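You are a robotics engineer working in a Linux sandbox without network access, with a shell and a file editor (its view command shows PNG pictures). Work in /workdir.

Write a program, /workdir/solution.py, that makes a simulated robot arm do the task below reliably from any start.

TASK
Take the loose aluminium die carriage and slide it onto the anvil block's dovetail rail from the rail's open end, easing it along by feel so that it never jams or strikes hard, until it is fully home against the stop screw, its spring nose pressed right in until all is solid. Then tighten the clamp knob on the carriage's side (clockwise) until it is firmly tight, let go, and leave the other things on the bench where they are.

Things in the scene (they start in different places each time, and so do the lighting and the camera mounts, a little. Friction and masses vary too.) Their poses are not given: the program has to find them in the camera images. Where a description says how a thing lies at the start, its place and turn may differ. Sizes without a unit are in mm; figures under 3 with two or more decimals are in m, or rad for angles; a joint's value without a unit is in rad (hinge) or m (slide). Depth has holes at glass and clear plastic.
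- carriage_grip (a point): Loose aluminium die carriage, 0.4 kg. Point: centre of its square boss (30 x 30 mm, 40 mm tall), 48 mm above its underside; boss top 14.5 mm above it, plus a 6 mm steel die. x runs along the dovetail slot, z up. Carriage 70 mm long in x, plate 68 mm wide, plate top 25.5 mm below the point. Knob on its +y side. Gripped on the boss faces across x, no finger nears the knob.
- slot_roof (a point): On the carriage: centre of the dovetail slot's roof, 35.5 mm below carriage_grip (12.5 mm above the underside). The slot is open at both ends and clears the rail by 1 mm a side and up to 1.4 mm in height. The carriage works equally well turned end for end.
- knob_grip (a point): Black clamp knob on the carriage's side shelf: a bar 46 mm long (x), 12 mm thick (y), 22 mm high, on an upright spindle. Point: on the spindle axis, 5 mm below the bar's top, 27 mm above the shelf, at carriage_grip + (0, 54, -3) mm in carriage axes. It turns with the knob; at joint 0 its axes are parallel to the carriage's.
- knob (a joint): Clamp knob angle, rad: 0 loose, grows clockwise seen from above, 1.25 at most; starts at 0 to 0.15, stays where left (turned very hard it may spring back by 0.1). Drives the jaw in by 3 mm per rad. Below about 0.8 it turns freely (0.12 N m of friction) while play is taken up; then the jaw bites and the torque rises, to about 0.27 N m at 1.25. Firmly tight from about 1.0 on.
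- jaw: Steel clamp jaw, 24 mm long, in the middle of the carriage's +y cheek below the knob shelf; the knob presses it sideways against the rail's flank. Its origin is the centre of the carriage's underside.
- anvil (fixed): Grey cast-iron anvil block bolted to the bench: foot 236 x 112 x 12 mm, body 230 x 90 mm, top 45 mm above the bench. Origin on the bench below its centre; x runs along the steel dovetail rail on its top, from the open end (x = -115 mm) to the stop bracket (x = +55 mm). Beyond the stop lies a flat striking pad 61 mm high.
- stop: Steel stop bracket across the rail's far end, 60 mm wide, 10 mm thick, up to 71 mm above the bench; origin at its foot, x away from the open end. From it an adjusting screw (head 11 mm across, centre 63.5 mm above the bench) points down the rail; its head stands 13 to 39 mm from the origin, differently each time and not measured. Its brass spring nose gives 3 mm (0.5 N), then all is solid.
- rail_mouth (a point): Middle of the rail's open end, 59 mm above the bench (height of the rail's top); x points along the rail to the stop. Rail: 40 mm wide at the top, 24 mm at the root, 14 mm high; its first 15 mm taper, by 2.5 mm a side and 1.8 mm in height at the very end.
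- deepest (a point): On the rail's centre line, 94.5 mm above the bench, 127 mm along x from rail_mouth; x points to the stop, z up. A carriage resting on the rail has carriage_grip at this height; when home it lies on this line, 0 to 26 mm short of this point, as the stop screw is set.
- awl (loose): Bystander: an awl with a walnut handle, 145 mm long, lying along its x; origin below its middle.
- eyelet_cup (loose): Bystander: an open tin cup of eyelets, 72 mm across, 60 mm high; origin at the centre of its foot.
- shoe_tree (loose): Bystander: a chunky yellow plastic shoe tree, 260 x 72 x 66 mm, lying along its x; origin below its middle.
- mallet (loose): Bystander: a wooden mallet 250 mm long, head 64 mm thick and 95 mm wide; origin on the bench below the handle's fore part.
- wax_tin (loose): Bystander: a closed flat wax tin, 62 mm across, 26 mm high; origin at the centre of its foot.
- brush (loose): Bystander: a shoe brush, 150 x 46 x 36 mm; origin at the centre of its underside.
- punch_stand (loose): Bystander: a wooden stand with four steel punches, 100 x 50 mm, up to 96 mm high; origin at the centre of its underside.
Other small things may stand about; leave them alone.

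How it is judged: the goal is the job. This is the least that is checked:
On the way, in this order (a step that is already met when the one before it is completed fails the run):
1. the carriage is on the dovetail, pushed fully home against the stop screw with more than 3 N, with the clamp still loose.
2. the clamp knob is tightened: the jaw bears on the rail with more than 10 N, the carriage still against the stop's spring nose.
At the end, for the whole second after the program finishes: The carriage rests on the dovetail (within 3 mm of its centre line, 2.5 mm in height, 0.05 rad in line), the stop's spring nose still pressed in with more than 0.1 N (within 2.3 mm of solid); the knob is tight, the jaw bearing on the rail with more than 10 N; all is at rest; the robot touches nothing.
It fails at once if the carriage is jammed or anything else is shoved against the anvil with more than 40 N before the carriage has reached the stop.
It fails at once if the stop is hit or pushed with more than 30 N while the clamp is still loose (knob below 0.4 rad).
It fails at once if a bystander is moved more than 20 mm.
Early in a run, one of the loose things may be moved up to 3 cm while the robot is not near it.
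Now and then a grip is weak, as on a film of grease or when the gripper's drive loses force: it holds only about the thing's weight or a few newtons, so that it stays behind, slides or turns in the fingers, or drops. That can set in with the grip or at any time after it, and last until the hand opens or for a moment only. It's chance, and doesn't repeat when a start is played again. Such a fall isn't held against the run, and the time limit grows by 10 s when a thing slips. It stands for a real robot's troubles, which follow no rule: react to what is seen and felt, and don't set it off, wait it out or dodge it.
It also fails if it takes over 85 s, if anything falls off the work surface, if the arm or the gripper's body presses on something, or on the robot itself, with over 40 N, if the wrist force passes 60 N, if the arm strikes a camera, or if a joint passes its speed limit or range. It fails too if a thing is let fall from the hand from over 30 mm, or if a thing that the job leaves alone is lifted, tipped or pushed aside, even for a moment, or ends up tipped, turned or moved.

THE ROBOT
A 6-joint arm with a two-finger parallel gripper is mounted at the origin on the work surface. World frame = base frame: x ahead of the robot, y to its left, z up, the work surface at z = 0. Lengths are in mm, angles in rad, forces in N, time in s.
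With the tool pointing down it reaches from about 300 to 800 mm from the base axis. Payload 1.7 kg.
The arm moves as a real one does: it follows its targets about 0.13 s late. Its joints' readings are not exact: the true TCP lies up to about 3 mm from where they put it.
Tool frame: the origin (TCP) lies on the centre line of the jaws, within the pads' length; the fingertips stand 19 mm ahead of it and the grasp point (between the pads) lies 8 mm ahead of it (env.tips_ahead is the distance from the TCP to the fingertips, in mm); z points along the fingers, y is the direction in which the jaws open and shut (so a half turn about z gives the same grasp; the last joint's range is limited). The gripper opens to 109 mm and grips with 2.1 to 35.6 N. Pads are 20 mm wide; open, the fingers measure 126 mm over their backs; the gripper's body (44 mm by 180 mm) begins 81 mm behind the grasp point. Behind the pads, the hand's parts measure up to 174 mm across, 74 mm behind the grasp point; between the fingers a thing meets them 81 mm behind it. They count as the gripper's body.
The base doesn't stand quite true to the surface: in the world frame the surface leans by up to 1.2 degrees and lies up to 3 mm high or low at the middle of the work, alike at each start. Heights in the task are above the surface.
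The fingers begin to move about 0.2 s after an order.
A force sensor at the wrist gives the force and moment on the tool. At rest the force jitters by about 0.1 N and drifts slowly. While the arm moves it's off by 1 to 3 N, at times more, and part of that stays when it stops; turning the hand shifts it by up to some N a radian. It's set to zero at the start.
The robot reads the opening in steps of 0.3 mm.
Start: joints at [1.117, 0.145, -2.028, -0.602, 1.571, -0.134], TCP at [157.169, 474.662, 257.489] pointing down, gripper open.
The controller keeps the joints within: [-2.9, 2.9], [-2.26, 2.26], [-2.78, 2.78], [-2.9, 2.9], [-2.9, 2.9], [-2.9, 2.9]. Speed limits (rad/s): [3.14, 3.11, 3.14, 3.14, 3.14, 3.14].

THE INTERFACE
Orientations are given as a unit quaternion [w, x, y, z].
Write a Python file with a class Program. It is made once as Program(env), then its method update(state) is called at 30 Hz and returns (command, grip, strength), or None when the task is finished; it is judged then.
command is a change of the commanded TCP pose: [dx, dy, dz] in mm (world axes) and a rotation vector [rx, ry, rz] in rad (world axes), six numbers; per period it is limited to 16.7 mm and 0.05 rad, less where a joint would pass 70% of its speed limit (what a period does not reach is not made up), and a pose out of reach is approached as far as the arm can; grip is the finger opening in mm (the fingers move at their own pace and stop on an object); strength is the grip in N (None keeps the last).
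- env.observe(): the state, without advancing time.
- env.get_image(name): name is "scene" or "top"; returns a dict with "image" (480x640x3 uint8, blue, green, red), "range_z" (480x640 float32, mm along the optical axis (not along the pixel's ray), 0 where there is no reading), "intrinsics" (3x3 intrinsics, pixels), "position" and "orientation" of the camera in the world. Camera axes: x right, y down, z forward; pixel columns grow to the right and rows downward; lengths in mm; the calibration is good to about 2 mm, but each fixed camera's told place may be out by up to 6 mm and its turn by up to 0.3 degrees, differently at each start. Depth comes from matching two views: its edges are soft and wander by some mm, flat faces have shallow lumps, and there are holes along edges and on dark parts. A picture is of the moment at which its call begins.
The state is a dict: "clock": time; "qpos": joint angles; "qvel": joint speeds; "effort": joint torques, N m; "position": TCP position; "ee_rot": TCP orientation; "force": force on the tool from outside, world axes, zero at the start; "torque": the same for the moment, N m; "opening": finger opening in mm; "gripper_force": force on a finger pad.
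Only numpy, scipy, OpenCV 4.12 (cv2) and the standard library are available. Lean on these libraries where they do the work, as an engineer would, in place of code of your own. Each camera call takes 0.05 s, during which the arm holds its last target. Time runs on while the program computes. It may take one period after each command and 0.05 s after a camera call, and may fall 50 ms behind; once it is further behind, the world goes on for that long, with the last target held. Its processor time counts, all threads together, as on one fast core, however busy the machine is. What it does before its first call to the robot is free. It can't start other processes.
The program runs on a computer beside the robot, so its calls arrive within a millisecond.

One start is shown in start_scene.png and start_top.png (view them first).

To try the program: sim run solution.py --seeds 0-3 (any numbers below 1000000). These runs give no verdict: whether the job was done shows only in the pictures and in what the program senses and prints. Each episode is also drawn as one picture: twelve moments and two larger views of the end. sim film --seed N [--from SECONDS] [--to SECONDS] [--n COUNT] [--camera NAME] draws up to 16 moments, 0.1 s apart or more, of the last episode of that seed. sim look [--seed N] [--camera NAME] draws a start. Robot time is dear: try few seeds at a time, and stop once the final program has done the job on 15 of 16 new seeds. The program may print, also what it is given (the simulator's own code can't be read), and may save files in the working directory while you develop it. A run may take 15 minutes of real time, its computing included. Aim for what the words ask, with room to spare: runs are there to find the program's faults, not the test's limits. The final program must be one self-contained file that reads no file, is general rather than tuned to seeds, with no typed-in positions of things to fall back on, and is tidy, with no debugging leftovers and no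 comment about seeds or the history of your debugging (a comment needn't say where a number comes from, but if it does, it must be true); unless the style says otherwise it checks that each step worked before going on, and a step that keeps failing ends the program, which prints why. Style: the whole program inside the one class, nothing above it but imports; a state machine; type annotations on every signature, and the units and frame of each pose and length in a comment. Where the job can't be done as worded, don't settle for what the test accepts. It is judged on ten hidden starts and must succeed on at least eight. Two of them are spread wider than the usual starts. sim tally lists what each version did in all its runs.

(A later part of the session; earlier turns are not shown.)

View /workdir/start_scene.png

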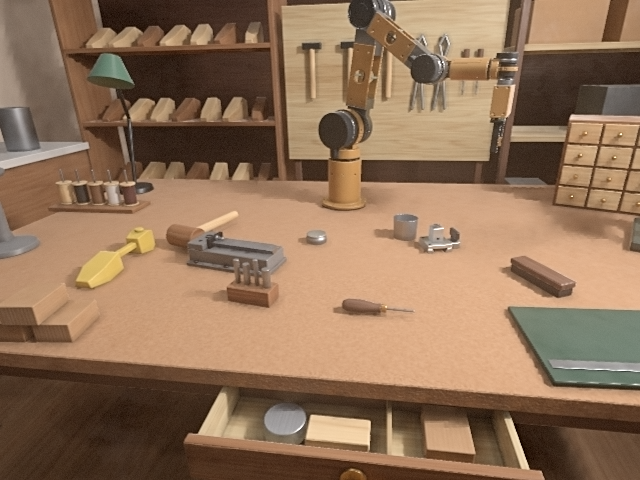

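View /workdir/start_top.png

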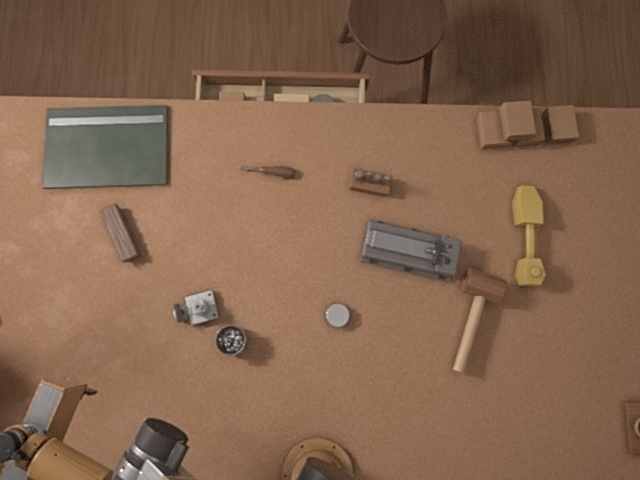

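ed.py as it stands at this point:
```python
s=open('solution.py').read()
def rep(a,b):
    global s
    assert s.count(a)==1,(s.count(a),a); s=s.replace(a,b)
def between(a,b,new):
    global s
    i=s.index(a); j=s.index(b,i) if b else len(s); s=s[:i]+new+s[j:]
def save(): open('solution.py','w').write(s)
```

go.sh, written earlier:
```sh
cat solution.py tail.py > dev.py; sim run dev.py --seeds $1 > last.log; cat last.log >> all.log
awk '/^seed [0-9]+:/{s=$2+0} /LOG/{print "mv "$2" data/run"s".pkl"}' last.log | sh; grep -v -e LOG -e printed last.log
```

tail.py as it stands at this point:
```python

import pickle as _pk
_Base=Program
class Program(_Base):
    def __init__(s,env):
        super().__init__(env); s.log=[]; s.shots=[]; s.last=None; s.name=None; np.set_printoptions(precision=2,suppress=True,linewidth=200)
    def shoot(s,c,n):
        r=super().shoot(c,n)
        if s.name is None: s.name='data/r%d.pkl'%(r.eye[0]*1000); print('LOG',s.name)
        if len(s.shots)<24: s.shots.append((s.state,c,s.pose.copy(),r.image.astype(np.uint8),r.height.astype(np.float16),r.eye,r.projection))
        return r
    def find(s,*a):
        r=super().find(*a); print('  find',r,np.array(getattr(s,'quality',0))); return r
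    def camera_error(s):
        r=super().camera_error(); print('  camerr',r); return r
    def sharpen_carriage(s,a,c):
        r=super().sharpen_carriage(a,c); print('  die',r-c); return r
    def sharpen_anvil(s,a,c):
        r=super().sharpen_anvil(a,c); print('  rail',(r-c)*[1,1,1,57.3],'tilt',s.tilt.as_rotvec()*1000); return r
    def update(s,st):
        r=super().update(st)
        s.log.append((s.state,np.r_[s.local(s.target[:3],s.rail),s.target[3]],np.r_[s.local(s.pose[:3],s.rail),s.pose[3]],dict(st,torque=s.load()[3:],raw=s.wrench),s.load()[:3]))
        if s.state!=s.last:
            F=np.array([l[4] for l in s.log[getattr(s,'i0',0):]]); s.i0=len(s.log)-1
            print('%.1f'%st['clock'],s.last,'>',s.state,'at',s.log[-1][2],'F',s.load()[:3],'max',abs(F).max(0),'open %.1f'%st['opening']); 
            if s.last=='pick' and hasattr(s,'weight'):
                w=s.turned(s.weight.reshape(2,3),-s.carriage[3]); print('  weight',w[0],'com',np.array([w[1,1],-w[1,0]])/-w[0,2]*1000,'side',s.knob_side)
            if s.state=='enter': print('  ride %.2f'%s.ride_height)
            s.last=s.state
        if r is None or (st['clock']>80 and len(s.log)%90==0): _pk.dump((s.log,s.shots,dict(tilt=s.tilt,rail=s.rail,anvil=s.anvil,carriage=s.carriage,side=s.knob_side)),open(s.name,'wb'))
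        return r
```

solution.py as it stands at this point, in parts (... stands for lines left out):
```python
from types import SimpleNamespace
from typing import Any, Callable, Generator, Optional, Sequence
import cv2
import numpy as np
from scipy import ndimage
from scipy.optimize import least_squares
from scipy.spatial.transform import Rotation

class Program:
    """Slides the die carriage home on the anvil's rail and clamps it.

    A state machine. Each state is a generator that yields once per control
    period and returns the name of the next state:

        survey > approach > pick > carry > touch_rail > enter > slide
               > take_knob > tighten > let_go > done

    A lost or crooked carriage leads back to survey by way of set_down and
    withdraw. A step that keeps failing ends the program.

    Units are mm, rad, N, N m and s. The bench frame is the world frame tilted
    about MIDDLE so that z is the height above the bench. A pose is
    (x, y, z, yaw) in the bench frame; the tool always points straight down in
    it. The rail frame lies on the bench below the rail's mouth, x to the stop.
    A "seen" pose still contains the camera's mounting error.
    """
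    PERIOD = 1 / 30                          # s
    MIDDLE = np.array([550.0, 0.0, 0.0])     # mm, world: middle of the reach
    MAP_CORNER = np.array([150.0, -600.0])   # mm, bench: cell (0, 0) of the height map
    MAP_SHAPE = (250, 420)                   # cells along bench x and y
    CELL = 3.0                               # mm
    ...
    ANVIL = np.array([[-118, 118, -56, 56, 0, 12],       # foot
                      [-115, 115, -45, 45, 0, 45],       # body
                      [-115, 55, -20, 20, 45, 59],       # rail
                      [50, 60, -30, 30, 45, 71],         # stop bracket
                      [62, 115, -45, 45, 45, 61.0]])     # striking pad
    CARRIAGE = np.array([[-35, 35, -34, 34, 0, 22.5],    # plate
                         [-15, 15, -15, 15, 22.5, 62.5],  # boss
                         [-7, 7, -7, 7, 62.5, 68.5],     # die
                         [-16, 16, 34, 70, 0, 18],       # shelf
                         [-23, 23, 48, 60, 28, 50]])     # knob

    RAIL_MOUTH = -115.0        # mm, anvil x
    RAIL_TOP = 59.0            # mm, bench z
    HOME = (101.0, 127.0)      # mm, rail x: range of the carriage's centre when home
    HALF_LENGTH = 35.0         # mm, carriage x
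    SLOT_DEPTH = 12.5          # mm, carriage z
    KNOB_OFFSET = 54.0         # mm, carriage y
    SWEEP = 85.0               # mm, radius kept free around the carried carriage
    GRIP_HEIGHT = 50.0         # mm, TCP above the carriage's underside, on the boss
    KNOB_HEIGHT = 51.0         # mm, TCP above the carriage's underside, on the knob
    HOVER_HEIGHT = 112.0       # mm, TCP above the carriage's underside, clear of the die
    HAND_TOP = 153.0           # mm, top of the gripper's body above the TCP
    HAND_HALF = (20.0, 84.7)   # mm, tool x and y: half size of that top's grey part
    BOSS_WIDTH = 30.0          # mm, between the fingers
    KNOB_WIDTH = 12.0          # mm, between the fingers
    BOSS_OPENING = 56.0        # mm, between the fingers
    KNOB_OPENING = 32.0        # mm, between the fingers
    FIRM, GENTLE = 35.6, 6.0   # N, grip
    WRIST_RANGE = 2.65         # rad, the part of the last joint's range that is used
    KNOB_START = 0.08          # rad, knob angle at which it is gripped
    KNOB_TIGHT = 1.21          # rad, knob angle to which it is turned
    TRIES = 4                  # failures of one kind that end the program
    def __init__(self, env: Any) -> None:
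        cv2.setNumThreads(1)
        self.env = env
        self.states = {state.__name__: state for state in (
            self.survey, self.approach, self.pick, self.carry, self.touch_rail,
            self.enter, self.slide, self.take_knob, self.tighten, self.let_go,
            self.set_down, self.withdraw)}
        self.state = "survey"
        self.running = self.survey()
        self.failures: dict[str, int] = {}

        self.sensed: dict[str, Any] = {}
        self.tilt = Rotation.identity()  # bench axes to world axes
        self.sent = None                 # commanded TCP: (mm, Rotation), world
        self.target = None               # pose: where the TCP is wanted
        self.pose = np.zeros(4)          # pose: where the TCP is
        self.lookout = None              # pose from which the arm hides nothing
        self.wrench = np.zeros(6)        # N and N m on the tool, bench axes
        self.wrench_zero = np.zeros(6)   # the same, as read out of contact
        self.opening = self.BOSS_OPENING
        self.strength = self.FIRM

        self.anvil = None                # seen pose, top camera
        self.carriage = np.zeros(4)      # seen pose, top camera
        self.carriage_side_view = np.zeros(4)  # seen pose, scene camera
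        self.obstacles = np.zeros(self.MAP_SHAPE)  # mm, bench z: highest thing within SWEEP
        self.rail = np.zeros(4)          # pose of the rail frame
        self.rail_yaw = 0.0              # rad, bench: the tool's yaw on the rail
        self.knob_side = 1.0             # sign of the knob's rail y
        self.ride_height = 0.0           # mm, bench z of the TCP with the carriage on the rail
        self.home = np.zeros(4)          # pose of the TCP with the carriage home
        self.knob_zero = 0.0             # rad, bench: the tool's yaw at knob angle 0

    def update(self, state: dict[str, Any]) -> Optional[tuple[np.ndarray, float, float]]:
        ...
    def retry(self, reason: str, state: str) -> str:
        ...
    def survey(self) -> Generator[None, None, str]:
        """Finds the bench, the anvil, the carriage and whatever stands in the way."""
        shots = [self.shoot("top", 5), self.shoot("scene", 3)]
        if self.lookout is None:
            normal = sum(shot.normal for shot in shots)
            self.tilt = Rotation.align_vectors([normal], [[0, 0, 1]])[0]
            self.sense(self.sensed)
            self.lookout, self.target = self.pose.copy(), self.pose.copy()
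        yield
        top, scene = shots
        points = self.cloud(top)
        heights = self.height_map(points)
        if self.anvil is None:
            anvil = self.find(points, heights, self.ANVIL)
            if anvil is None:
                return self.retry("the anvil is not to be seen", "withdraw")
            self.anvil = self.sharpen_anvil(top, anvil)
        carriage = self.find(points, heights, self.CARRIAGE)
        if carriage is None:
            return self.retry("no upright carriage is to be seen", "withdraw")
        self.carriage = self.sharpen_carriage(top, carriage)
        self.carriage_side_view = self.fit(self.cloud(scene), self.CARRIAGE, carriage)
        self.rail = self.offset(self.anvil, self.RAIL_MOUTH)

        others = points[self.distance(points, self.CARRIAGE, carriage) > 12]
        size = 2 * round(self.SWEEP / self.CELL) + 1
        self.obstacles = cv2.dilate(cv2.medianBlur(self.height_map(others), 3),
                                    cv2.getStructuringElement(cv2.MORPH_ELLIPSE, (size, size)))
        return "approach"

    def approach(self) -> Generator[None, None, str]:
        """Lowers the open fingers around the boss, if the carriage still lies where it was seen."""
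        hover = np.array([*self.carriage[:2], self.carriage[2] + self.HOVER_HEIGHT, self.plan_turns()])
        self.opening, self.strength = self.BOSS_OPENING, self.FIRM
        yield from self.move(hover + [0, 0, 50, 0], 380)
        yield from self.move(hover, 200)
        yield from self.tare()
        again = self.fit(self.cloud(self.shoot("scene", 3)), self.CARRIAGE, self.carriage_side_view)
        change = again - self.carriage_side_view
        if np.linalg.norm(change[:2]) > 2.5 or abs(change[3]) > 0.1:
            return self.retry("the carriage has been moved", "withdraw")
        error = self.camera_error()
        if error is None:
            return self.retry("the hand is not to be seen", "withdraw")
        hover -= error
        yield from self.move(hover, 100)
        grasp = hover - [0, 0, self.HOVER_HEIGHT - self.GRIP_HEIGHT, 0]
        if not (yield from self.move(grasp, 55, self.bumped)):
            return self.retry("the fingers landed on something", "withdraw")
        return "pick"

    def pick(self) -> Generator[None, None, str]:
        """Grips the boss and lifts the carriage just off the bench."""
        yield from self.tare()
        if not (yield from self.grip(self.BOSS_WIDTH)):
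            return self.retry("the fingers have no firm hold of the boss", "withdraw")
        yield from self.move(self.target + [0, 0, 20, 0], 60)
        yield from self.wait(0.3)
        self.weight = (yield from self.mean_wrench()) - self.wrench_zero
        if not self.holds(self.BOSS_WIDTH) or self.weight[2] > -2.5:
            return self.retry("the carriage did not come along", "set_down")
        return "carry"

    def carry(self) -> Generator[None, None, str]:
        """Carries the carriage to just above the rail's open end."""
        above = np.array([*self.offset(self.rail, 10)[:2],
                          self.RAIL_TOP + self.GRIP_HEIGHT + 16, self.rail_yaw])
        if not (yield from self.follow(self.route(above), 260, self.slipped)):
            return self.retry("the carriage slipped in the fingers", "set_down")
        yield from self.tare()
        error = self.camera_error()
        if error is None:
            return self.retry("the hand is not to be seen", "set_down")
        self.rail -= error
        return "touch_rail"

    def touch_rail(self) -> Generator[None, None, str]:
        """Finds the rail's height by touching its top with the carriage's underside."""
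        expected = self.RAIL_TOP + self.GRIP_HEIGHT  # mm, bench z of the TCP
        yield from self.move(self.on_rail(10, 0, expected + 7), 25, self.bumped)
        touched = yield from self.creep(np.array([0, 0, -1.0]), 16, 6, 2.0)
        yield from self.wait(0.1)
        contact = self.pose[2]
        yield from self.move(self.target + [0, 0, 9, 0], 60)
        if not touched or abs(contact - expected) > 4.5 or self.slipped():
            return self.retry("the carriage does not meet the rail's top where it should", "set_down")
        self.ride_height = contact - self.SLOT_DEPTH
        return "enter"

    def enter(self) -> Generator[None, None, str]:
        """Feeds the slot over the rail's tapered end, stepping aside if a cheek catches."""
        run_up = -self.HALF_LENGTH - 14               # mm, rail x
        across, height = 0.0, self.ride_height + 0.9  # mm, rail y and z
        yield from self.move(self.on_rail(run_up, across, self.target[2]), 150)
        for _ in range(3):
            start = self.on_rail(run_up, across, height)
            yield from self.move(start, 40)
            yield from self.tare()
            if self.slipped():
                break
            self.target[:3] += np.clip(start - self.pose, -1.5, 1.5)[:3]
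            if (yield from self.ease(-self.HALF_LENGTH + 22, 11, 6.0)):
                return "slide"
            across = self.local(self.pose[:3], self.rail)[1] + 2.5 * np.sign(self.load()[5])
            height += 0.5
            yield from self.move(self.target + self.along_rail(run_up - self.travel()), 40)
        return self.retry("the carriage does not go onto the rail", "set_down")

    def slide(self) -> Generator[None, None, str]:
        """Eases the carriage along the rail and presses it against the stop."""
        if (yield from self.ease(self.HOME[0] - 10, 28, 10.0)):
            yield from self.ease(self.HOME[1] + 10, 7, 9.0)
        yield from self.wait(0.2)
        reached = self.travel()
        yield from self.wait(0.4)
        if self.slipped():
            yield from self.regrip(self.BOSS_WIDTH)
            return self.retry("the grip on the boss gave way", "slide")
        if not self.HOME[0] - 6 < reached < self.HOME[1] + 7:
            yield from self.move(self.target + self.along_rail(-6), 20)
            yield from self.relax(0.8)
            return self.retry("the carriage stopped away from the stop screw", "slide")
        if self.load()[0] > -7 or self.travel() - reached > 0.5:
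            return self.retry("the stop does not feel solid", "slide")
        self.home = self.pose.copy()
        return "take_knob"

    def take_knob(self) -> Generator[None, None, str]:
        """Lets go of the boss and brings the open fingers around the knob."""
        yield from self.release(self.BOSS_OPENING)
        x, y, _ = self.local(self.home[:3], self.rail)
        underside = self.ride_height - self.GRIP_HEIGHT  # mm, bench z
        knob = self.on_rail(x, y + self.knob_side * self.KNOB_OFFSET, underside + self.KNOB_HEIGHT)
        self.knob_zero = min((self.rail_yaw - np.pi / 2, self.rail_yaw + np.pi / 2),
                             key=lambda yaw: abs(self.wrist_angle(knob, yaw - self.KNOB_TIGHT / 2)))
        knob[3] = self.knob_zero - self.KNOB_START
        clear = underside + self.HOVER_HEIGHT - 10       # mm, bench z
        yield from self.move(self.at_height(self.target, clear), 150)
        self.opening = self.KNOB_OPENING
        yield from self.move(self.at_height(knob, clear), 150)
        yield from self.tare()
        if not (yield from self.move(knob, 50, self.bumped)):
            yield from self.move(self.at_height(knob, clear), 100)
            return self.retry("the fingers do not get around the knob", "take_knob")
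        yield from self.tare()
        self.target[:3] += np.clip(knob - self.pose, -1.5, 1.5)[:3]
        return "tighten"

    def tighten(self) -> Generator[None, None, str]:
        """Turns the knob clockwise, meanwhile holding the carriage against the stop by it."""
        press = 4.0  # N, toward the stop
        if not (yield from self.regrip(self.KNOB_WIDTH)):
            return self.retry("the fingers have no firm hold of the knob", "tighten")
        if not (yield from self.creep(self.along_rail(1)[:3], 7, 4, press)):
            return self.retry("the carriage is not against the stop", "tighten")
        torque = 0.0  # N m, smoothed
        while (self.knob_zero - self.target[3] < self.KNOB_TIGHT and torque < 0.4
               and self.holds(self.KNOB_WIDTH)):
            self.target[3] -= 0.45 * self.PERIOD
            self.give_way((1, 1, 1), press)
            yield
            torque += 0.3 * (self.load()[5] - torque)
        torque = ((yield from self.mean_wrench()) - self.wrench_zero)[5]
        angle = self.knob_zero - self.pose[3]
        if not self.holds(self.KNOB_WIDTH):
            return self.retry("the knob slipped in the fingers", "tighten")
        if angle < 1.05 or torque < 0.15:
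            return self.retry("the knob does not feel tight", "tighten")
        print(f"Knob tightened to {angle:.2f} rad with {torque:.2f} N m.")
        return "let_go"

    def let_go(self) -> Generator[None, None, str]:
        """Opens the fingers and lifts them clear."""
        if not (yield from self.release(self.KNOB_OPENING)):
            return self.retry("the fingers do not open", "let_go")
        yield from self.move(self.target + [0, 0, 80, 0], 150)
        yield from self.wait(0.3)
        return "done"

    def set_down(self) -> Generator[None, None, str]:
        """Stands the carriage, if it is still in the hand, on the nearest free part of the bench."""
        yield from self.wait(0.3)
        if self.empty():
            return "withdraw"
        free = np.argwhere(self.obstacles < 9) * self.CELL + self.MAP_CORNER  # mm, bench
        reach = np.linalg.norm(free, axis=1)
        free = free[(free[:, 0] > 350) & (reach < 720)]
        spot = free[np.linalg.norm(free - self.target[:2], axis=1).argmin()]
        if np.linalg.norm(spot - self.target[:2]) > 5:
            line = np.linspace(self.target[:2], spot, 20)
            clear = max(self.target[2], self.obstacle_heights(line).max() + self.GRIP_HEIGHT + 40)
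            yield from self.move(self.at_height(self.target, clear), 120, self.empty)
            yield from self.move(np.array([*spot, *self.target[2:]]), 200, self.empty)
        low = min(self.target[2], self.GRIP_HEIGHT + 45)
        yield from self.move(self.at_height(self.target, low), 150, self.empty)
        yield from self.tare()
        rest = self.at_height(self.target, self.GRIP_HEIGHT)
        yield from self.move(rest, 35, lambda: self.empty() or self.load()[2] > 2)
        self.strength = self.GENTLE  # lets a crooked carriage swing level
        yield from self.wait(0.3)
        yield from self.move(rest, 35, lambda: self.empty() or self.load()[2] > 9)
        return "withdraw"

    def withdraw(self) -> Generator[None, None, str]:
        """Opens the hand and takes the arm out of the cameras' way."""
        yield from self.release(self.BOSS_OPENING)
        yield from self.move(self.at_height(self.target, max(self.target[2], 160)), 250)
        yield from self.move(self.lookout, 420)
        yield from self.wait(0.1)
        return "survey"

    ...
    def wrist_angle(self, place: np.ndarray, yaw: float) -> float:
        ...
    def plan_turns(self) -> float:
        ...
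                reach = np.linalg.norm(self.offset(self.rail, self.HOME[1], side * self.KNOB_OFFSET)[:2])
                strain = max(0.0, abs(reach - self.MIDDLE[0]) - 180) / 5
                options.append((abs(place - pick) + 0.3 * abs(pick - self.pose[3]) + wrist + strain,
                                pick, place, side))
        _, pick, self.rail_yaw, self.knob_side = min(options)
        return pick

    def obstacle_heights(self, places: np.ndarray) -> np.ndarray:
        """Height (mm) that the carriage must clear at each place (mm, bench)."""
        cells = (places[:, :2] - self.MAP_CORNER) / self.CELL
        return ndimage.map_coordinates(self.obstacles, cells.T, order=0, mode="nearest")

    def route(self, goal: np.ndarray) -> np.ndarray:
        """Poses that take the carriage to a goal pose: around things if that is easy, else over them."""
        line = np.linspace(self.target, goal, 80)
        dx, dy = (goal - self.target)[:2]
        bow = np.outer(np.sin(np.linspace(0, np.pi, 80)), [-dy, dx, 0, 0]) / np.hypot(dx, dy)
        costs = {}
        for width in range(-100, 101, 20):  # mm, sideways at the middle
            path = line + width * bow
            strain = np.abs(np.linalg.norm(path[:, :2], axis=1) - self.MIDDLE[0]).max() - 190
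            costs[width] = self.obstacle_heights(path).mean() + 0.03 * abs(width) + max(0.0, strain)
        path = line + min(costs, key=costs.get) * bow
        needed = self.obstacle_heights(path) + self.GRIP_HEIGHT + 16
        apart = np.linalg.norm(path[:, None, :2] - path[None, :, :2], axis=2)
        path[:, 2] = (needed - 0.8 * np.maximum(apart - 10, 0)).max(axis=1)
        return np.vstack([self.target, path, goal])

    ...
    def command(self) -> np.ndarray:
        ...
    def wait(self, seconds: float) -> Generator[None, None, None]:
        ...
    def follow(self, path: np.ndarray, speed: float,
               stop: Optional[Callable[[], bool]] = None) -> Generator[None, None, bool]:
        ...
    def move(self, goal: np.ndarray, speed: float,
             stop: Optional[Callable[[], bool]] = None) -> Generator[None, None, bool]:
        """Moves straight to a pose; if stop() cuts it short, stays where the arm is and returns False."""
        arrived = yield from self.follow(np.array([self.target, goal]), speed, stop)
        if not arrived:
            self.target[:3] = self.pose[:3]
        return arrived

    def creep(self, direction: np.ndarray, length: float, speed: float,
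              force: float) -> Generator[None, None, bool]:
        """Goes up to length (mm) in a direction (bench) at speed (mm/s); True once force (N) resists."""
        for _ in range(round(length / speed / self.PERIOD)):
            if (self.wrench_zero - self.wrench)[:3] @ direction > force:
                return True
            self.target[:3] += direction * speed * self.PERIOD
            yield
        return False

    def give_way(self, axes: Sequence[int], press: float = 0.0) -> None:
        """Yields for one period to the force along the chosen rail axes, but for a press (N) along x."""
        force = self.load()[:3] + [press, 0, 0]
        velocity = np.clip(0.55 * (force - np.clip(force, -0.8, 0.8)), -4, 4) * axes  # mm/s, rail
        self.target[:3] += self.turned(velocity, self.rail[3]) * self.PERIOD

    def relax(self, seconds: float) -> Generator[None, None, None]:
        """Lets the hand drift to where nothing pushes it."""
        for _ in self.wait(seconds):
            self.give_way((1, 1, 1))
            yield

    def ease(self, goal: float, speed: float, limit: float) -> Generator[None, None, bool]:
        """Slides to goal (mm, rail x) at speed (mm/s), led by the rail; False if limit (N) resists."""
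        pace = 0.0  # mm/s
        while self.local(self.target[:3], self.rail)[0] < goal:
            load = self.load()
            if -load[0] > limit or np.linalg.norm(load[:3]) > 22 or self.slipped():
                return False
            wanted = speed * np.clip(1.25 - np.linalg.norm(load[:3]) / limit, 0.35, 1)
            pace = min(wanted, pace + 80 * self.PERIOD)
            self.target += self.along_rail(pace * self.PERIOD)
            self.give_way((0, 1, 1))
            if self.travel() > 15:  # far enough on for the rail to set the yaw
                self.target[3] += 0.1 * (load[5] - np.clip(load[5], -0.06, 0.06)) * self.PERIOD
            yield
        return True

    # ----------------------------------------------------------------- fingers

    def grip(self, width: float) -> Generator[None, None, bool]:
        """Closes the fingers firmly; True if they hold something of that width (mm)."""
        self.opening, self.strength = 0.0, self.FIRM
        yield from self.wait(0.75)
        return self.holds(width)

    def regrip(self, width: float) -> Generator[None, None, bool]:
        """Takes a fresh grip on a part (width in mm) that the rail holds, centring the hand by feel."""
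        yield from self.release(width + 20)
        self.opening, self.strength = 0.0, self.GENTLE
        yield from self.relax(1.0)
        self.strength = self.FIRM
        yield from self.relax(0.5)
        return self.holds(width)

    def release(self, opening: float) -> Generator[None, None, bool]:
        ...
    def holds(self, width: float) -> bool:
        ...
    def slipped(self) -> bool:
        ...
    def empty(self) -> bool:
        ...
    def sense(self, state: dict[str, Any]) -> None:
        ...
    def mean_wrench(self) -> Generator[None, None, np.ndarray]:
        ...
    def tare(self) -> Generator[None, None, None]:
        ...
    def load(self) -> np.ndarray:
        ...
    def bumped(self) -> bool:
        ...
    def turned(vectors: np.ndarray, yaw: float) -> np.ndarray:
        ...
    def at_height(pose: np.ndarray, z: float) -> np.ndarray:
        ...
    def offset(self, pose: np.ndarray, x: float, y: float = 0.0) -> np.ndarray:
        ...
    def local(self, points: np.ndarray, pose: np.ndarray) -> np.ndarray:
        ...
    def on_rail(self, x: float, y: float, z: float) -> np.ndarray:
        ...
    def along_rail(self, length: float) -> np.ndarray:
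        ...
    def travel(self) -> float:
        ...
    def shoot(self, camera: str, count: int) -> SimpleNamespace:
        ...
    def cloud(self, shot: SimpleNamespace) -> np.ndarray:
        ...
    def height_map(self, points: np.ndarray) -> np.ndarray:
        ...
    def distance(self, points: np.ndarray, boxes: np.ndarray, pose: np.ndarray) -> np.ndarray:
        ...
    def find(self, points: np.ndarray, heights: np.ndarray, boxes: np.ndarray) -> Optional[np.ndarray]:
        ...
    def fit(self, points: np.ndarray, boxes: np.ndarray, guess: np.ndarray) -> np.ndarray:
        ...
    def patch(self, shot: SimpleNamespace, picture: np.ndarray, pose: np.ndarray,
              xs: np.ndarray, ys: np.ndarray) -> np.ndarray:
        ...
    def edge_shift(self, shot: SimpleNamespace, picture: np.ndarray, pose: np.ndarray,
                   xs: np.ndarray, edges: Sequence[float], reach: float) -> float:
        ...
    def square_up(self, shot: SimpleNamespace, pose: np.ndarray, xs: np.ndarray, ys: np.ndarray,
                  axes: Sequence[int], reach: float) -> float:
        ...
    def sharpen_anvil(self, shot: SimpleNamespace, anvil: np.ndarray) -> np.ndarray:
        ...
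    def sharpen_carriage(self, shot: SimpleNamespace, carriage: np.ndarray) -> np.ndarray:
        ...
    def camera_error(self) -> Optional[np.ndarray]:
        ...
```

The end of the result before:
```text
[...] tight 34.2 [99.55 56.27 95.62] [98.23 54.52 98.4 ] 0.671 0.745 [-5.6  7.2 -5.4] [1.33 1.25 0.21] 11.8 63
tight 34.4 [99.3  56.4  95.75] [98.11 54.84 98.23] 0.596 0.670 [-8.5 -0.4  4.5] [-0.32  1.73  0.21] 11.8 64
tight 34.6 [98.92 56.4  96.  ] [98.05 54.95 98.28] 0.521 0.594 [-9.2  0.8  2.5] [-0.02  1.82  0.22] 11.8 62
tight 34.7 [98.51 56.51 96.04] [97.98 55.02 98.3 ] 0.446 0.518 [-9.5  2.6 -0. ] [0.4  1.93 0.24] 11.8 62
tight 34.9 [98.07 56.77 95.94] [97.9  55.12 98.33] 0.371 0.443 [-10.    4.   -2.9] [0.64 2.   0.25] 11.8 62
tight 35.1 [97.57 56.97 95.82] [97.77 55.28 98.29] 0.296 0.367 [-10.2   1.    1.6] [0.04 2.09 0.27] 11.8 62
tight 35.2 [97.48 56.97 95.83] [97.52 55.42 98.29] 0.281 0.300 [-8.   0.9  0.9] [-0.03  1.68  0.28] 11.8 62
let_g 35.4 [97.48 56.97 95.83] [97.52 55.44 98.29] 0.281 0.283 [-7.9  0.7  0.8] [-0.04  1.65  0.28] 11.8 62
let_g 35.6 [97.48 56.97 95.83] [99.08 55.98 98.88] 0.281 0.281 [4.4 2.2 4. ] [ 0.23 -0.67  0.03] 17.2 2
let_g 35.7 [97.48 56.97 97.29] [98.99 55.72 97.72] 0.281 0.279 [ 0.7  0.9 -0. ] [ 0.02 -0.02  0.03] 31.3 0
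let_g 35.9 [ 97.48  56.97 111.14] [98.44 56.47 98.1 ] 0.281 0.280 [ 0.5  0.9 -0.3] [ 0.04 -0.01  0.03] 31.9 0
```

```bash
cd /workdir; cat > e2.py <<'E'
from ed import *
rep('HAND_TOP = 153.0','HAND_TOP = 160.0')
rep('KNOB_HEIGHT = 51.0','KNOB_HEIGHT = 55.0')
rep('''        survey > approach > pick > carry > touch_rail > enter > slide
               > take_knob > tighten > let_go > done

    A lost or crooked carriage leads back to survey by way of set_down and
    withdraw. A step that keeps failing ends the program.
''','''        survey > approach > pick > carry > enter > slide
               > take_knob > tighten > let_go > done

    A carriage that catches at the rail's end leads to touch_rail and another
    try; a lost or crooked one leads back to survey by way of set_down and
    withdraw. A step that keeps failing ends the program.
''')
rep('''    SWEEP = 85.0               # mm, radius kept free around the carried carriage
''','''    RUN_UP = -51.0             # mm, rail x: the carriage's centre before it is fed on
    SWEEP = 78.0               # mm, the carriage's radius about its boss
    BERTH = 36.0               # mm, added to SWEEP for camera error and things moved unseen
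''')
rep('''        self.obstacles = np.zeros(self.MAP_SHAPE)  # mm, bench z: highest thing within SWEEP
''','''        self.beneath = np.zeros(self.MAP_SHAPE)  # mm, bench z: highest thing within SWEEP
        self.nearby = np.zeros(self.MAP_SHAPE)   # mm, bench z: the same within SWEEP + BERTH
        self.grasp = np.zeros(4)         # pose of the TCP where the carriage is picked
''')
rep('''        self.home = np.zeros(4) ''','''        self.across = 0.0                # mm, rail y at which the TCP is fed in
        self.sidestep = 0.0              # mm, rail y: the way off the last catch
        self.catches = 0                 # at the rail's end, with the present grip
        self.home = np.zeros(4) ''')
rep('''        self.knob_zero = 0.0 ''','''        self.knob = np.zeros(4)          # pose of the TCP on the loose knob
        self.knob_zero = 0.0 ''')
rep('''        shots = [self.shoot("top", 5), self.shoot("scene", 3)]
        if self.lookout is None:
            normal = sum(shot.normal for shot in shots)
            self.tilt = Rotation.align_vectors([normal], [[0, 0, 1]])[0]
''','''        scene, top = self.shoot("scene", 3), self.shoot("top", 5)
        if self.lookout is None:
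            self.tilt = Rotation.align_vectors([scene.normal + top.normal], [[0, 0, 1]])[0]
''')
rep("        top, scene = shots\n","")
between('        size = 2 * round(self.SWEEP','        return "approach"','''        self.beneath = self.widen(cv2.medianBlur(self.height_map(others), 3), self.SWEEP)
        self.nearby = self.widen(self.beneath, self.BERTH)
''')
between('        hover -= error','    def let_go(','''        hover -= error
        self.rail -= error
        yield from self.move(hover, 100)
        self.grasp = self.at_height(hover, self.GRIP_HEIGHT)
        if not (yield from self.move(self.grasp, 45, self.bumped)):
            return self.retry("the fingers landed on something", "withdraw")
        return "pick"

    def pick(self) -> Generator[None, None, str]:
        """Grips the boss and lifts the carriage just off the bench."""
        yield from self.tare()
        if not (yield from self.grip(self.BOSS_WIDTH)):
            return self.retry("the fingers have no firm hold of the boss", "withdraw")
        yield from self.move(self.target + [0, 0, 20, 0], 60)
        unladen = self.wrench_zero[2]
        yield from self.tare()
        if self.slipped() or unladen - self.wrench_zero[2] < 2.2:
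            return self.retry("the carriage did not come along", "set_down")
        self.ride_height = self.RAIL_TOP - self.SLOT_DEPTH + self.pose[2] - 20
        self.across, self.catches = 0.0, 0
        return "carry"

    def carry(self) -> Generator[None, None, str]:
        """Brings the carriage in line with the rail, just short of its open end."""
        start = self.on_rail(self.RUN_UP - 2, 0, self.ride_height + 3)
        arrived = yield from self.follow(self.route(start), 240,
                                         lambda: self.slipped() or np.linalg.norm(self.load()[:3]) > 12)
        if not arrived or not (yield from self.move(start, 45, lambda: self.slipped() or self.load()[2] > 7)):
            return self.retry("the carriage slipped in the fingers", "set_down")
        yield from self.tare()
        error = self.camera_error()
        if error is not None:
            self.rail = self.offset(self.anvil, self.RAIL_MOUTH) - error
        return "enter"

    def enter(self) -> Generator[None, None, str]:
        """Feeds the slot over the rail's tapered end; backs off if it catches."""
        start = self.on_rail(self.RUN_UP, self.across, self.ride_height + 0.7)
        yield from self.move(start, 45, self.bumped)
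        yield from self.tare()
        if self.slipped() or self.pose[2] > start[2] + 5:
            return self.retry("the carriage slipped in the fingers", "set_down")
        self.trim(start)
        if (yield from self.ease(-self.HALF_LENGTH + 10, 10, 6.0)):
            yield from self.ease(-self.HALF_LENGTH + 22, 10, 10.0, pace=10)
            if (yield from self.ease(15, 22, 12.0, pace=10)):
                return "slide"
        self.sidestep = 2.5 * np.sign(self.load()[5])  # the cheek that catches twists the hand
        self.catches += 1
        yield from self.back_off(self.RUN_UP)
        if self.slipped() or self.catches >= 3:
            return self.retry("the carriage does not go onto the rail", "set_down")
        if self.catches == 1:
            return "touch_rail"
        self.across += self.sidestep
        return "enter"

    def touch_rail(self) -> Generator[None, None, str]:
        """Finds how the carriage hangs by touching the rail's top with its underside."""
        expected = self.ride_height + self.SLOT_DEPTH  # mm, bench z of the TCP
        above = self.on_rail(20, 0, expected + 35)
        yield from self.move(self.at_height(self.target, above[2]), 150)
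        yield from self.move(above, 150)
        yield from self.move(self.at_height(above, expected + 8), 25, self.bumped)
        touched = yield from self.creep(np.array([0, 0, -1.0]), 17, 7, 2.5)
        yield from self.wait(0.1)
        surprise = self.pose[2] - expected             # mm
        yield from self.move(self.target + [0, 0, 10, 0], 60)
        if not touched or abs(surprise) > 3.5 or self.slipped():
            return self.retry("the carriage slipped in the fingers", "set_down")
        self.ride_height += surprise
        if surprise < 1.8:  # it was not caught for being too low
            self.across += self.sidestep
        yield from self.move(self.on_rail(self.RUN_UP, self.across, self.target[2]), 150)
        return "enter"

    def slide(self) -> Generator[None, None, str]:
        """Eases the carriage along the rail and presses it against the stop."""
        if (yield from self.ease(self.HOME[0] - 11, 26, 12.0, pace=15)):
            yield from self.ease(self.HOME[1] + 12, 7, 10.0, pace=7)
        yield from self.wait(0.25)
        reached = self.travel()
        yield from self.wait(0.4)
        if self.slipped():
            yield from self.release(self.BOSS_OPENING)
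            yield from self.grip_by_feel(self.BOSS_WIDTH)
            return self.retry("the grip on the boss gave way", "slide")
        if not self.HOME[0] - 8 < reached < self.HOME[1] + 8:
            yield from self.back_off(max(reached - 6, 10))
            yield from self.relax(0.8)
            return self.retry("the carriage stopped away from the stop screw", "slide")
        if self.load()[0] > -8 or self.travel() - reached > 0.5:
            return self.retry("the stop does not feel solid", "slide")
        self.home = self.pose.copy()
        return "take_knob"

    def take_knob(self) -> Generator[None, None, str]:
        """Lets go of the boss and brings the open fingers around the knob."""
        if not (yield from self.release(self.BOSS_OPENING)):
            return self.retry("the fingers do not open", "take_knob")
        x, y, _ = self.local(self.home[:3], self.rail)
        underside = self.RAIL_TOP - self.SLOT_DEPTH  # mm, bench z
        knob = self.on_rail(x, y + self.knob_side * self.KNOB_OFFSET, underside + self.KNOB_HEIGHT)
        self.knob_zero = min((self.rail_yaw - np.pi / 2, self.rail_yaw + np.pi / 2),
                             key=lambda yaw: abs(self.wrist_angle(knob, yaw - self.KNOB_TIGHT / 2)))
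        self.knob = np.r_[knob[:3], self.knob_zero - self.KNOB_START]
        above = self.at_height(self.knob, underside + self.HOVER_HEIGHT - 10)
        yield from self.move(self.at_height(self.target, above[2]), 150)
        self.opening = self.KNOB_OPENING
        yield from self.move(above, 150)
        yield from self.tare()
        if not (yield from self.move(self.knob, 42, self.bumped)):
            yield from self.move(above, 100)
            return self.retry("the fingers do not get around the knob", "take_knob")
        return "tighten"

    def tighten(self) -> Generator[None, None, str]:
        """Turns the knob clockwise, meanwhile holding the carriage against the stop by it."""
        press = 4.0  # N, toward the stop
        yield from self.release(self.KNOB_OPENING)
        yield from self.move(np.r_[self.knob[:3], self.target[3]], 30)
        yield from self.tare()
        self.trim(self.knob)
        if not (yield from self.grip_by_feel(self.KNOB_WIDTH)):
            return self.retry("the fingers have no firm hold of the knob", "tighten")
        pressed = yield from self.creep(self.along_rail(1)[:3], 8, 4, press)
        if not pressed or self.travel() < self.local(self.home[:3], self.rail)[0] - 2.5:
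            return self.retry("the carriage is not against the stop", "tighten")
        torque = 0.0  # N m, smoothed
        for _ in self.wait(9):
            angle = self.knob_zero - self.target[3]
            if angle >= self.KNOB_TIGHT or torque > 0.4 or not self.holds(self.KNOB_WIDTH):
                break
            if -self.load()[0] > 1.5:
                self.target[3] -= 0.4 * self.PERIOD
            self.give_way((1.5, 1, 1), press)
            yield
            torque += 0.3 * (self.load()[5] - torque)
        torque = ((yield from self.mean_wrench()) - self.wrench_zero)[5]
        angle = self.knob_zero - self.pose[3]
        if not self.holds(self.KNOB_WIDTH):
            yield from self.release(self.KNOB_OPENING)
            yield from self.move(self.target + [0, 0, 0, min(0.1, angle)], 30)  # the knob lags the hand
            return self.retry("the knob slipped in the fingers", "tighten")
        if angle < 1.05 or torque < 0.15:
            return self.retry("the knob does not feel tight", "tighten")
        print(f"Knob tightened to {angle:.2f} rad with {torque:.2f} N m.")
        return "let_go"

''')
rep('self.carriage[2] + self.HOVER_HEIGHT','self.HOVER_HEIGHT')
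between('        free = np.argwhere','    def withdraw(','''        free = np.argwhere(self.nearby < 9) * self.CELL + self.MAP_CORNER  # mm, bench
        free = np.vstack([free[(free[:, 0] > 350) & (np.linalg.norm(free, axis=1) < 720)], self.grasp[:2]])
        spot = free[np.linalg.norm(free - self.target[:2], axis=1).argmin()]
        if np.linalg.norm(spot - self.target[:2]) > 5:
            line = np.linspace(self.target[:2], spot, 20)
            clear = max(self.target[2], self.look_up(self.nearby, line).max() + self.GRIP_HEIGHT + 40)
            yield from self.move(self.at_height(self.target, clear), 120, self.empty)
            yield from self.move(np.array([*spot, *self.target[2:]]), 200, self.empty)
        low = min(self.target[2], self.GRIP_HEIGHT + 45)
        yield from self.move(self.at_height(self.target, low), 150, self.empty)
        yield from self.tare()
        rest = self.at_height(self.target, self.GRIP_HEIGHT - 1)
        yield from self.move(rest, 35, lambda: self.empty() or self.load()[2] > 2)
        self.strength = self.GENTLE  # lets a crooked carriage swing level
        yield from self.wait(0.3)
        yield from self.move(rest, 15, lambda: self.empty() or self.load()[2] > 7)
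        return "withdraw"

''')
between('    def obstacle_heights(','    def route(','''    def widen(self, heights: np.ndarray, radius: float) -> np.ndarray:
        """A height map with everything on it grown sideways by radius (mm)."""
        size = 2 * round(radius / self.CELL) + 1
        return cv2.dilate(heights, cv2.getStructuringElement(cv2.MORPH_ELLIPSE, (size, size)))

    def look_up(self, heights: np.ndarray, places: np.ndarray) -> np.ndarray:
        """A height map's values (mm) at places (mm, bench)."""
        cells = (places[:, :2] - self.MAP_CORNER) / self.CELL
        return ndimage.map_coordinates(heights, cells.T, order=0, mode="nearest")

''')
rep('Poses that take the carriage to a goal pose: around things if that is easy, else over them.','Poses that take the carriage to or above a goal pose: around things if easy, else over them.')
rep('self.obstacle_heights(path).mean()','self.look_up(self.beneath, path).mean()')
rep('''        needed = self.obstacle_heights(path) + self.GRIP_HEIGHT + 16
''','''        needed = np.maximum(path[:, 2], self.look_up(self.nearby, path) + self.GRIP_HEIGHT + 18)
''')
rep('np.vstack([self.target, path, goal])','np.vstack([self.target, path])')
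rep('''    def creep(''','''    def trim(self, goal: np.ndarray) -> None:
        """Takes up the little by which the settled arm misses a pose."""
        self.target[:3] += np.clip(goal - self.pose, -1, 1)[:3]

    def creep(''')
rep('''axes: Sequence[int], press: float = 0.0) -> None:
        """Yields for one period to the force along the chosen rail axes, but for a press (N) along x."""''','''weights: Sequence[float], press: float = 0.0) -> None:
        """Gives for one period to the force, weighted by rail axis, but for a press (N) along x."""''')
rep('np.clip(0.55 * (force - np.clip(force, -0.8, 0.8)), -4, 4) * axes','np.clip(0.35 * (force - np.clip(force, -1, 1)), -2, 2) * weights')
rep('''    def ease(self, goal: float, speed: float, limit: float) -> Generator[None, None, bool]:
        """Slides to goal (mm, rail x) at speed (mm/s), led by the rail; False if limit (N) resists."""
        pace = 0.0  # mm/s
''','''    def ease(self, goal: float, speed: float, limit: float, pace: float = 0.0) -> Generator[None, None, bool]:
        """Slides to goal (mm, rail x), led by the rail, from pace up to speed (mm/s).

        False if limit (N) resists or the grip gives way. A weak grip alone does
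        not stop it before the rail can bear the carriage.
        """
''')
rep('''            if -load[0] > limit or np.linalg.norm(load[:3]) > 22 or self.slipped():
''','''            borne = self.travel() > 15
            lost = self.slipped() if borne else abs(self.sensed["opening"] - self.BOSS_WIDTH) > 5
            if lost or -load[0] > limit or np.linalg.norm(load[:3]) > 24:
''')
rep("            if self.travel() > 15:  # far enough on for the rail to set the yaw\n","            if borne:\n")
rep('''    # ----------------------------------------------------------------- fingers
''','''    def back_off(self, goal: float) -> Generator[None, None, None]:
        """Draws back to goal (mm, rail x), led by the rail."""
        while self.local(self.target[:3], self.rail)[0] > goal:
            self.target += self.along_rail((-4 if self.load()[0] > 8 else -22) * self.PERIOD)
            self.give_way((0, 1, 1))
            yield
        yield from self.wait(0.15)

    # ----------------------------------------------------------------- fingers
''')
rep('''    def regrip(self, width: float) -> Generator[None, None, bool]:
        """Takes a fresh grip on a part (width in mm) that the rail holds, centring the hand by feel."""
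        yield from self.release(width + 20)
''','''    def grip_by_feel(self, width: float) -> Generator[None, None, bool]:
        """Like grip, for a part that the rail holds: the hand centres itself on the part."""
''')
save()
E
python3 e2.py; python3 - <<'E'
s=open('/workdir/tail.py').read()
s=s.replace("if s.state!=s.last:","if s.state!=s.last or s.catches!=getattr(s,'lc',0):\n            s.lc=s.catches")
open('/workdir/tail.py','w').write(s)
E
sed -i 's/153/160/g' v3.py t4.py; sh go.sh 9-14 | grep -v -e 'None >' -e 'survey >' -e ' die ' -e '  rail '
```

```text
seed 9: ran (45.94 s, 1.21 s of it while the program computed)
  peaks (forces smoothed over 0.04 s; joint_speed as a share of its limit): {'wrist_N': 12.09, 'joint_speed': 0.4}
      find [ 563.27 -193.28    0.     -1.4 ] [0.07 0.94]
      find [479.16 314.52   0.    -0.39] [0.2  0.88]
    Trying again at 3.8 s: the carriage has been moved.
    3.8 approach > withdraw at [-397.44    2.04  113.08    1.19] F [ 0.04  0.02 -0.06] max [1.21 1.07 1.21] open 56.0
    6.3 withdraw > survey at [-609.83 -285.93  259.16    1.25] F [-0.23 -0.49 -0.01] max [1.68 1.12 1.25] open 56.0
      find [498.   321.77   0.    -0.36] [0.22 0.92]
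      camerr [6.82 3.82 0.   0.  ]
    12.5 approach > pick at [-401.16   20.28   50.85    1.2 ] F [-0.12 -0.02  0.02] max [1.2  1.27 1.51] open 56.0
    14.6 pick > carry at [-401.64   22.07   71.53    1.2 ] F [0.07 0.12 0.3 ] max [0.39 0.38 5.  ] open 29.8
      camerr [6.87 5.61 0.   0.  ]
    18.4 carry > enter at [-54.94   0.61 101.93   0.17] F [-0.02  0.04 -0.04] max [1.69 1.37 2.28] open 29.8
      ride 98.03
    24.3 enter > slide at [12.31  0.83 99.08  0.17] F [-0.18  0.21 -0.06] max [0.78 2.85 2.18] open 29.8
    32.6 slide > take_knob at [119.27   1.19  98.53   0.17] F [-11.44  -3.32   5.23] max [11.55  3.39  5.31] open 29.8
    37.4 take_knob > tighten at [118.95  55.35 103.02   1.66] F [-0.21  0.28  0.09] max [11.52  3.45  5.37] open 31.9
    Knob tightened to 1.21 rad with 0.28 N m.
    43.1 tighten > let_go at [119.69  55.54 101.27   0.53] F [-8.07  3.44  0.62] max [10.58  4.76  7.32] open 11.8
    44.6 let_go > done at [117.89  54.65 183.69   0.52] F [ 0.58 -0.45 -0.1 ] max [8.22 3.68 0.91] open 31.9
seed 10: ran (40.42 s, 0.97 s of it while the program computed)
  peaks (forces smoothed over 0.04 s; joint_speed as a share of its limit): {'wrist_N': 16.13, 'joint_speed': 0.41}
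      find [588.44 -90.37   0.    -1.77] [0.06 0.95]
      find [514.47 209.09   0.    -0.72] [0.16 0.9 ]
      camerr [-1.22  0.68  0.    0.  ]
    6.7 approach > pick at [-159.2  -133.81   50.95    0.86] F [ 0.22 -0.12  0.04] max [1.16 1.   1.12] open 56.0
    8.9 pick > carry at [-160.13 -132.25   71.52    0.86] F [-0.32  0.08  0.14] max [1.35 1.86 5.05] open 29.8
      camerr [-0.21  0.33  0.    0.  ]
    12.1 carry > enter at [-53.26   1.22 101.92  -0.21] F [-0.2   0.01 -0.03] max [2.11 1.82 2.67] open 29.8
      ride 98.02
    18.2 enter > slide at [12.78  1.04 98.31 -0.21] F [ 0.19 -0.03 -0.23] max [1.79 4.79 3.36] open 29.8
    27.2 slide > take_knob at [123.33   0.92  98.63  -0.21] F [-10.47  -0.96   1.7 ] max [10.64  1.34  2.29] open 29.8
    32.0 take_knob > tighten at [122.92  54.96 103.03   1.28] F [-0.09 -0.02 -0.14] max [10.6   1.37  5.  ] open 31.9
    Knob tightened to 1.20 rad with 0.27 N m.
    37.6 tighten > let_go at [123.99  55.04 101.54   0.16] F [-9.79 10.43 -7.81] max [ 9.97 12.81  7.81] open 11.8
    39.1 let_go > done at [124.8   55.92 183.07   0.15] F [-0.44  0.03  0.08] max [ 9.91 10.6   7.82] open 31.9
seed 11: ran (47.64 s, 0.59 s of it while the program computed)
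  peaks (forces smoothed over 0.04 s; joint_speed as a share of its limit): {'wrist_N': 15.21, 'joint_speed': 0.42}
      find [ 437.09 -178.77    0.     -1.85] [0.07 0.92]
      find [580.67 354.7    0.    -3.04] [0.22 0.92]
      camerr [-10.67  -1.05   0.     0.  ]
    6.6 approach > pick at [-435.18   -6.35   51.      1.67] F [-0.21 -0.09  0.06] max [0.9  1.62 1.32] open 56.0
    8.7 pick > carry at [-435.77   -5.62   71.24    1.67] F [-0.   -0.05  0.07] max [1.8  1.65 6.39] open 29.8
      camerr [-6.65  2.75  0.    0.  ]
    12.8 carry > enter at [-58.16   2.98 101.64  -0.28] F [-0.   -0.01  0.05] max [3.11 1.16 2.84] open 29.8
      ride 97.74
    15.2 enter > enter at [-38.49  -0.36  98.16  -0.28] F [-6.72  0.01 -1.18] max [6.72 0.63 1.18] open 29.8
      ride 97.74
    16.0 enter > touch_rail at [-51.59   0.6  100.23  -0.28] F [-0.25  0.    0.02] max [7.5  0.68 1.2 ] open 29.8
    21.8 touch_rail > enter at [-46.28   2.29 117.25  -0.28] F [-0.18 -0.41  0.09] max [1.25 0.99 6.98] open 29.8
      ride 95.33
    28.1 enter > slide at [12.15  2.42 96.05 -0.28] F [ 0.02 -0.44  0.05] max [0.9  0.71 0.66] open 29.8
    34.5 slide > take_knob at [106.34   1.7   95.26  -0.27] F [-10.66  -0.45   2.9 ] max [10.78  2.8   3.01] open 29.8
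    39.3 take_knob > tighten at [106.02 -52.32 103.     1.21] F [-0.11 -0.11  0.43] max [10.74  0.74  5.79] open 31.9
    Knob tightened to 1.21 rad with 0.25 N m.
    44.8 tighten > let_go at [105.99 -55.83 100.9    0.09] F [-5.85 -2.92 -2.82] max [10.64 12.42 11.84] open 12.1
    46.3 let_go > done at [104.84 -56.58 178.02   0.08] F [-0.03 -0.31 -0.12] max [5.85 3.01 2.97] open 31.9
seed 12: ran (46.41 s, 0.78 s of it while the program computed)
  peaks (forces smoothed over 0.04 s; joint_speed as a share of its limit): {'wrist_N': 11.78, 'joint_speed': 0.41}
      find [ 667.21 -103.06    0.     -1.78] [0.08 0.92]
      find [558.16 244.4    0.    -1.71] [0.19 0.9 ]
    Trying again at 3.8 s: the carriage has been moved.
    3.8 approach > withdraw at [-203.5  -171.99  112.82   -0.13] F [ 0.07 -0.13 -0.27] max [1.23 1.64 1.38] open 56.0
    6.5 withdraw > survey at [-352.6  -606.92  261.63    1.24] F [ 0.44 -0.14 -0.14] max [1.3  1.45 1.64] open 56.0
      find [546.01 253.88   0.    -1.71] [0.17 0.9 ]
      camerr [0.47 3.54 0.   0.  ]
    12.6 approach > pick at [-209.88 -188.     50.78   -0.13] F [-0.29 -0.23 -0.06] max [1.17 1.07 1.41] open 56.0
    14.7 pick > carry at [-210.5  -186.58   71.29   -0.13] F [-0.12  0.05 -0.12] max [2.31 1.13 4.58] open 29.8
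      camerr [0.26 5.56 0.   0.  ]
    18.1 carry > enter at [-55.21  -0.41 101.67  -0.2 ] F [-0.03 -0.02 -0.1 ] max [1.01 1.34 2.14] open 29.8
      ride 97.79
    24.0 enter > slide at [11.93 -0.01 98.65 -0.19] F [-0.53 -0.49 -0.4 ] max [0.62 0.49 0.75] open 29.8
    33.1 slide > take_knob at [123.59  -0.12  98.46  -0.19] F [-10.45   0.43  -0.14] max [10.6   1.72  2.04] open 29.8
    37.9 take_knob > tighten at [123.19  53.93 103.02   1.3 ] F [ 0.07 -0.05 -0.16] max [10.58  1.01  4.68] open 31.9
    Knob tightened to 1.20 rad with 0.28 N m.
    43.6 tighten > let_go at [124.01  54.66 101.29   0.17] F [-9.48  2.61  1.25] max [11.84  4.98  3.98] open 11.8
    45.1 let_go > done at [123.45  55.29 181.76   0.16] F [-0.36  0.18 -0.11] max [9.8  2.61 1.55] open 31.9
seed 13: ran (54.69 s, 1.79 s of it while the program computed)
  peaks (forces smoothed over 0.04 s; joint_speed as a share of its limit): {'wrist_N': 15.13, 'joint_speed': 0.42}
      find [676.33 -49.3    0.    -1.69] [0.09 0.92]
      find [401.8  313.51   0.    -0.48] [0.18 0.89]
    Trying again at 3.8 s: the carriage has been moved.
    3.8 approach > withdraw at [-203.62 -321.77  113.35    1.09] F [-0.12 -0.1   0.07] max [1.03 1.15 1.64] open 56.0
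    6.1 withdraw > survey at [-329.48 -583.24  261.39    1.25] F [-0.23 -0.27  0.09] max [0.92 1.16 1.31] open 56.0
      find [395.62 286.63   0.    -0.52] [0.14 0.91]
      camerr [2.45 5.24 0.   0.  ]
    12.2 approach > pick at [-174.5  -325.66   50.83    1.09] F [-0.2  -0.11  0.1 ] max [0.98 0.98 0.82] open 56.0
    Trying again at 13.4 s: the fingers have no firm hold of the boss.
    13.4 pick > withdraw at [-175.52 -324.63   50.86    1.09] F [0.07 0.12 1.13] max [1.89 3.45 1.13] open 29.8
    16.3 withdraw > survey at [-335.14 -581.45  262.91    1.25] F [ 0.19 -0.35 -0.15] max [1.05 1.03 1.22] open 56.0
      find [395.92 286.71   0.    -0.51] [0.15 0.92]
      camerr [2.58 4.86 0.   0.  ]
    22.1 approach > pick at [-174.53 -324.36   50.82    1.08] F [ 0.26  0.3  -0.18] max [0.94 1.48 0.91] open 56.0
    24.2 pick > carry at [-175.4  -322.9    71.12    1.08] F [-0.04 -0.03  0.08] max [2.07 5.07 4.88] open 29.8
      camerr [5.33 6.18 0.   0.  ]
    28.4 carry > enter at [-54.98   2.83 101.57  -0.14] F [ 0.1  -0.04  0.05] max [1.7  1.76 1.79] open 29.8
      ride 97.62
    35.0 enter > slide at [12.48  0.69 98.47 -0.14] F [-0.48 -0.53 -0.62] max [3.24 3.78 4.55] open 29.8
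    41.5 slide > take_knob at [104.95   0.61  98.13  -0.14] F [-10.76   0.41   0.5 ] max [10.82  2.16  1.91] open 29.8
    46.3 take_knob > tighten at [104.56  54.68 103.02   1.35] F [-0.26 -0.14 -0.01] max [10.79  1.19  4.92] open 31.9
    Knob tightened to 1.20 rad with 0.25 N m.
    51.9 tighten > let_go at [105.64  54.61 101.63   0.23] F [-9.96  8.38 -7.99] max [10.13 11.67  7.99] open 11.8
    53.4 let_go > done at [106.61  55.82 183.42   0.21] F [-0.53  0.06 -0.11] max [10.19  8.51  8.07] open 31.9
seed 14: ran (85.19 s, 1.97 s of it while the program computed)
  peaks (forces smoothed over 0.04 s; joint_speed as a share of its limit): {'wrist_N': 13.9, 'joint_speed': 0.41}
      find [653.64 -59.12   0.    -1.36] [0.07 0.94]
      find [579.73 205.38   0.    -0.37] [0.19 0.93]
    Trying again at 4.3 s: the carriage has been moved.
    4.3 approach > withdraw at [-157.86  -15.59  112.8     1.14] F [-0.01 -0.05  0.04] max [1.04 1.5  0.78] open 56.0
    7.0 withdraw > survey at [-513.5  -362.04  260.67    1.25] F [-0.29 -0.61  0.17] max [1.24 1.59 1.25] open 56.0
      find [603.71 199.36   0.    -0.38] [0.18 0.89]
      camerr [-4.26  8.38  0.    0.  ]
    13.7 approach > pick at [-148.11    9.61   50.98    1.13] F [ 0.06 -0.1   0.19] max [1.08 0.86 1.19] open 56.0
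    15.8 pick > carry at [-148.64   10.9    71.45    1.13] F [-0.01  0.08  0.06] max [2.07 2.87 5.96] open 29.8
      camerr [-3.73  9.03  0.    0.  ]
    18.8 carry > enter at [-53.83   1.   101.86   0.22] F [0.01 0.04 0.04] max [1.76 7.48 2.49] open 29.8
      ride 97.95
    20.9 enter > enter at [-40.41  -0.24  98.33   0.22] F [-6.51 -1.22 -0.2 ] max [6.51 1.22 0.37] open 29.8
      ride 97.95
    21.6 enter > touch_rail at [-50.64   0.66  98.4    0.22] F [-0.33  0.06 -0.14] max [7.09 1.46 0.9 ] open 29.8
    Trying again at 24.8 s: the carriage slipped in the fingers.
    24.8 touch_rail > set_down at [ 19.4   -1.   124.34   0.22] F [-0.45 -0.51 -1.19] max [1.34 3.19 9.03] open 29.8
    30.5 set_down > withdraw at [-134.67   -0.75   59.44    0.22] F [-0.06 -3.5   8.86] max [1.15 3.5  8.86] open 29.8
    33.9 withdraw > survey at [-523.56 -364.38  260.35    1.25] F [ 0.17 -0.54  5.01] max [1.46 3.5  9.32] open 56.0
      find [596.57 181.55   0.    -1.4 ] [0.18 0.89]
      camerr [-3.96  8.69  0.    0.  ]
    40.5 approach > pick at [-132.58   -5.57   50.98    0.22] F [ 0.06  0.13 -0.03] max [1.53 1.12 6.73] open 56.0
    Trying again at 42.6 s: the carriage did not come along.
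    42.6 pick > set_down at [-133.08   -4.16   71.52    0.22] F [ 0.08 -0.28  0.37] max [6.78 1.24 4.37] open 29.8
    44.6 set_down > withdraw at [-133.11   -5.01   70.43    0.22] F [ 0.21 -5.16 11.15] max [ 0.52  5.16 11.15] open 29.8
    47.9 withdraw > survey at [-523.18 -364.68  260.37    1.25] F [0.39 0.7  0.14] max [ 1.72  5.19 12.47] open 56.0
      find [596.24 181.49   0.    -1.41] [0.18 0.89]
      camerr [-3.98  8.68  0.    0.  ]
    54.5 approach > pick at [-131.08   -5.41   50.97    0.23] F [-0.   -0.24  0.01] max [1.51 2.56 1.53] open 56.0
    56.6 pick > carry at [-131.58   -4.15   71.34    0.23] F [-0.01  0.07  0.09] max [5.74 1.11 6.12] open 29.8
      camerr [-3.73  9.02  0.    0.  ]
    59.8 carry > enter at [-53.56   0.7  101.82   0.22] F [-0.02 -0.06 -0.01] max [1.56 4.8  2.66] open 29.8
      ride 97.84
    65.7 enter > slide at [12.8  -0.43 98.75  0.22] F [-0.35 -1.72 -1.48] max [1.28 2.62 1.72] open 29.8
    71.7 slide > take_knob at [102.25  -0.49  98.15   0.22] F [-10.54  -1.96   1.29] max [10.68  2.15  1.69] open 29.8
    76.5 take_knob > tighten at [101.9   53.71 103.03   1.71] F [ 0.13 -0.14  0.14] max [10.61  1.97  6.23] open 31.9
    Knob tightened to 1.20 rad with 0.26 N m.
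    82.2 tighten > let_go at [103.13  53.73 101.33   0.59] F [-8.14  9.52 -3.68] max [ 8.3  10.85  6.1 ] open 11.8
    83.8 let_go > done at [104.21  53.56 184.24   0.58] F [-0.19  0.06 -0.13] max [8.41 9.78 3.96] open 31.9
seed 9 drawn, picture: /workdir/pics/film_25_9.png
seed 10 drawn, picture: /workdir/pics/film_25_10.png
seed 11 drawn, picture: /workdir/pics/film_25_11.png
seed 12 drawn, picture: /workdir/pics/film_25_12.png
seed 13 drawn, picture: /workdir/pics/film_25_13.png
seed 14 drawn, picture: /workdir/pics/film_25_14.png
6 run
```

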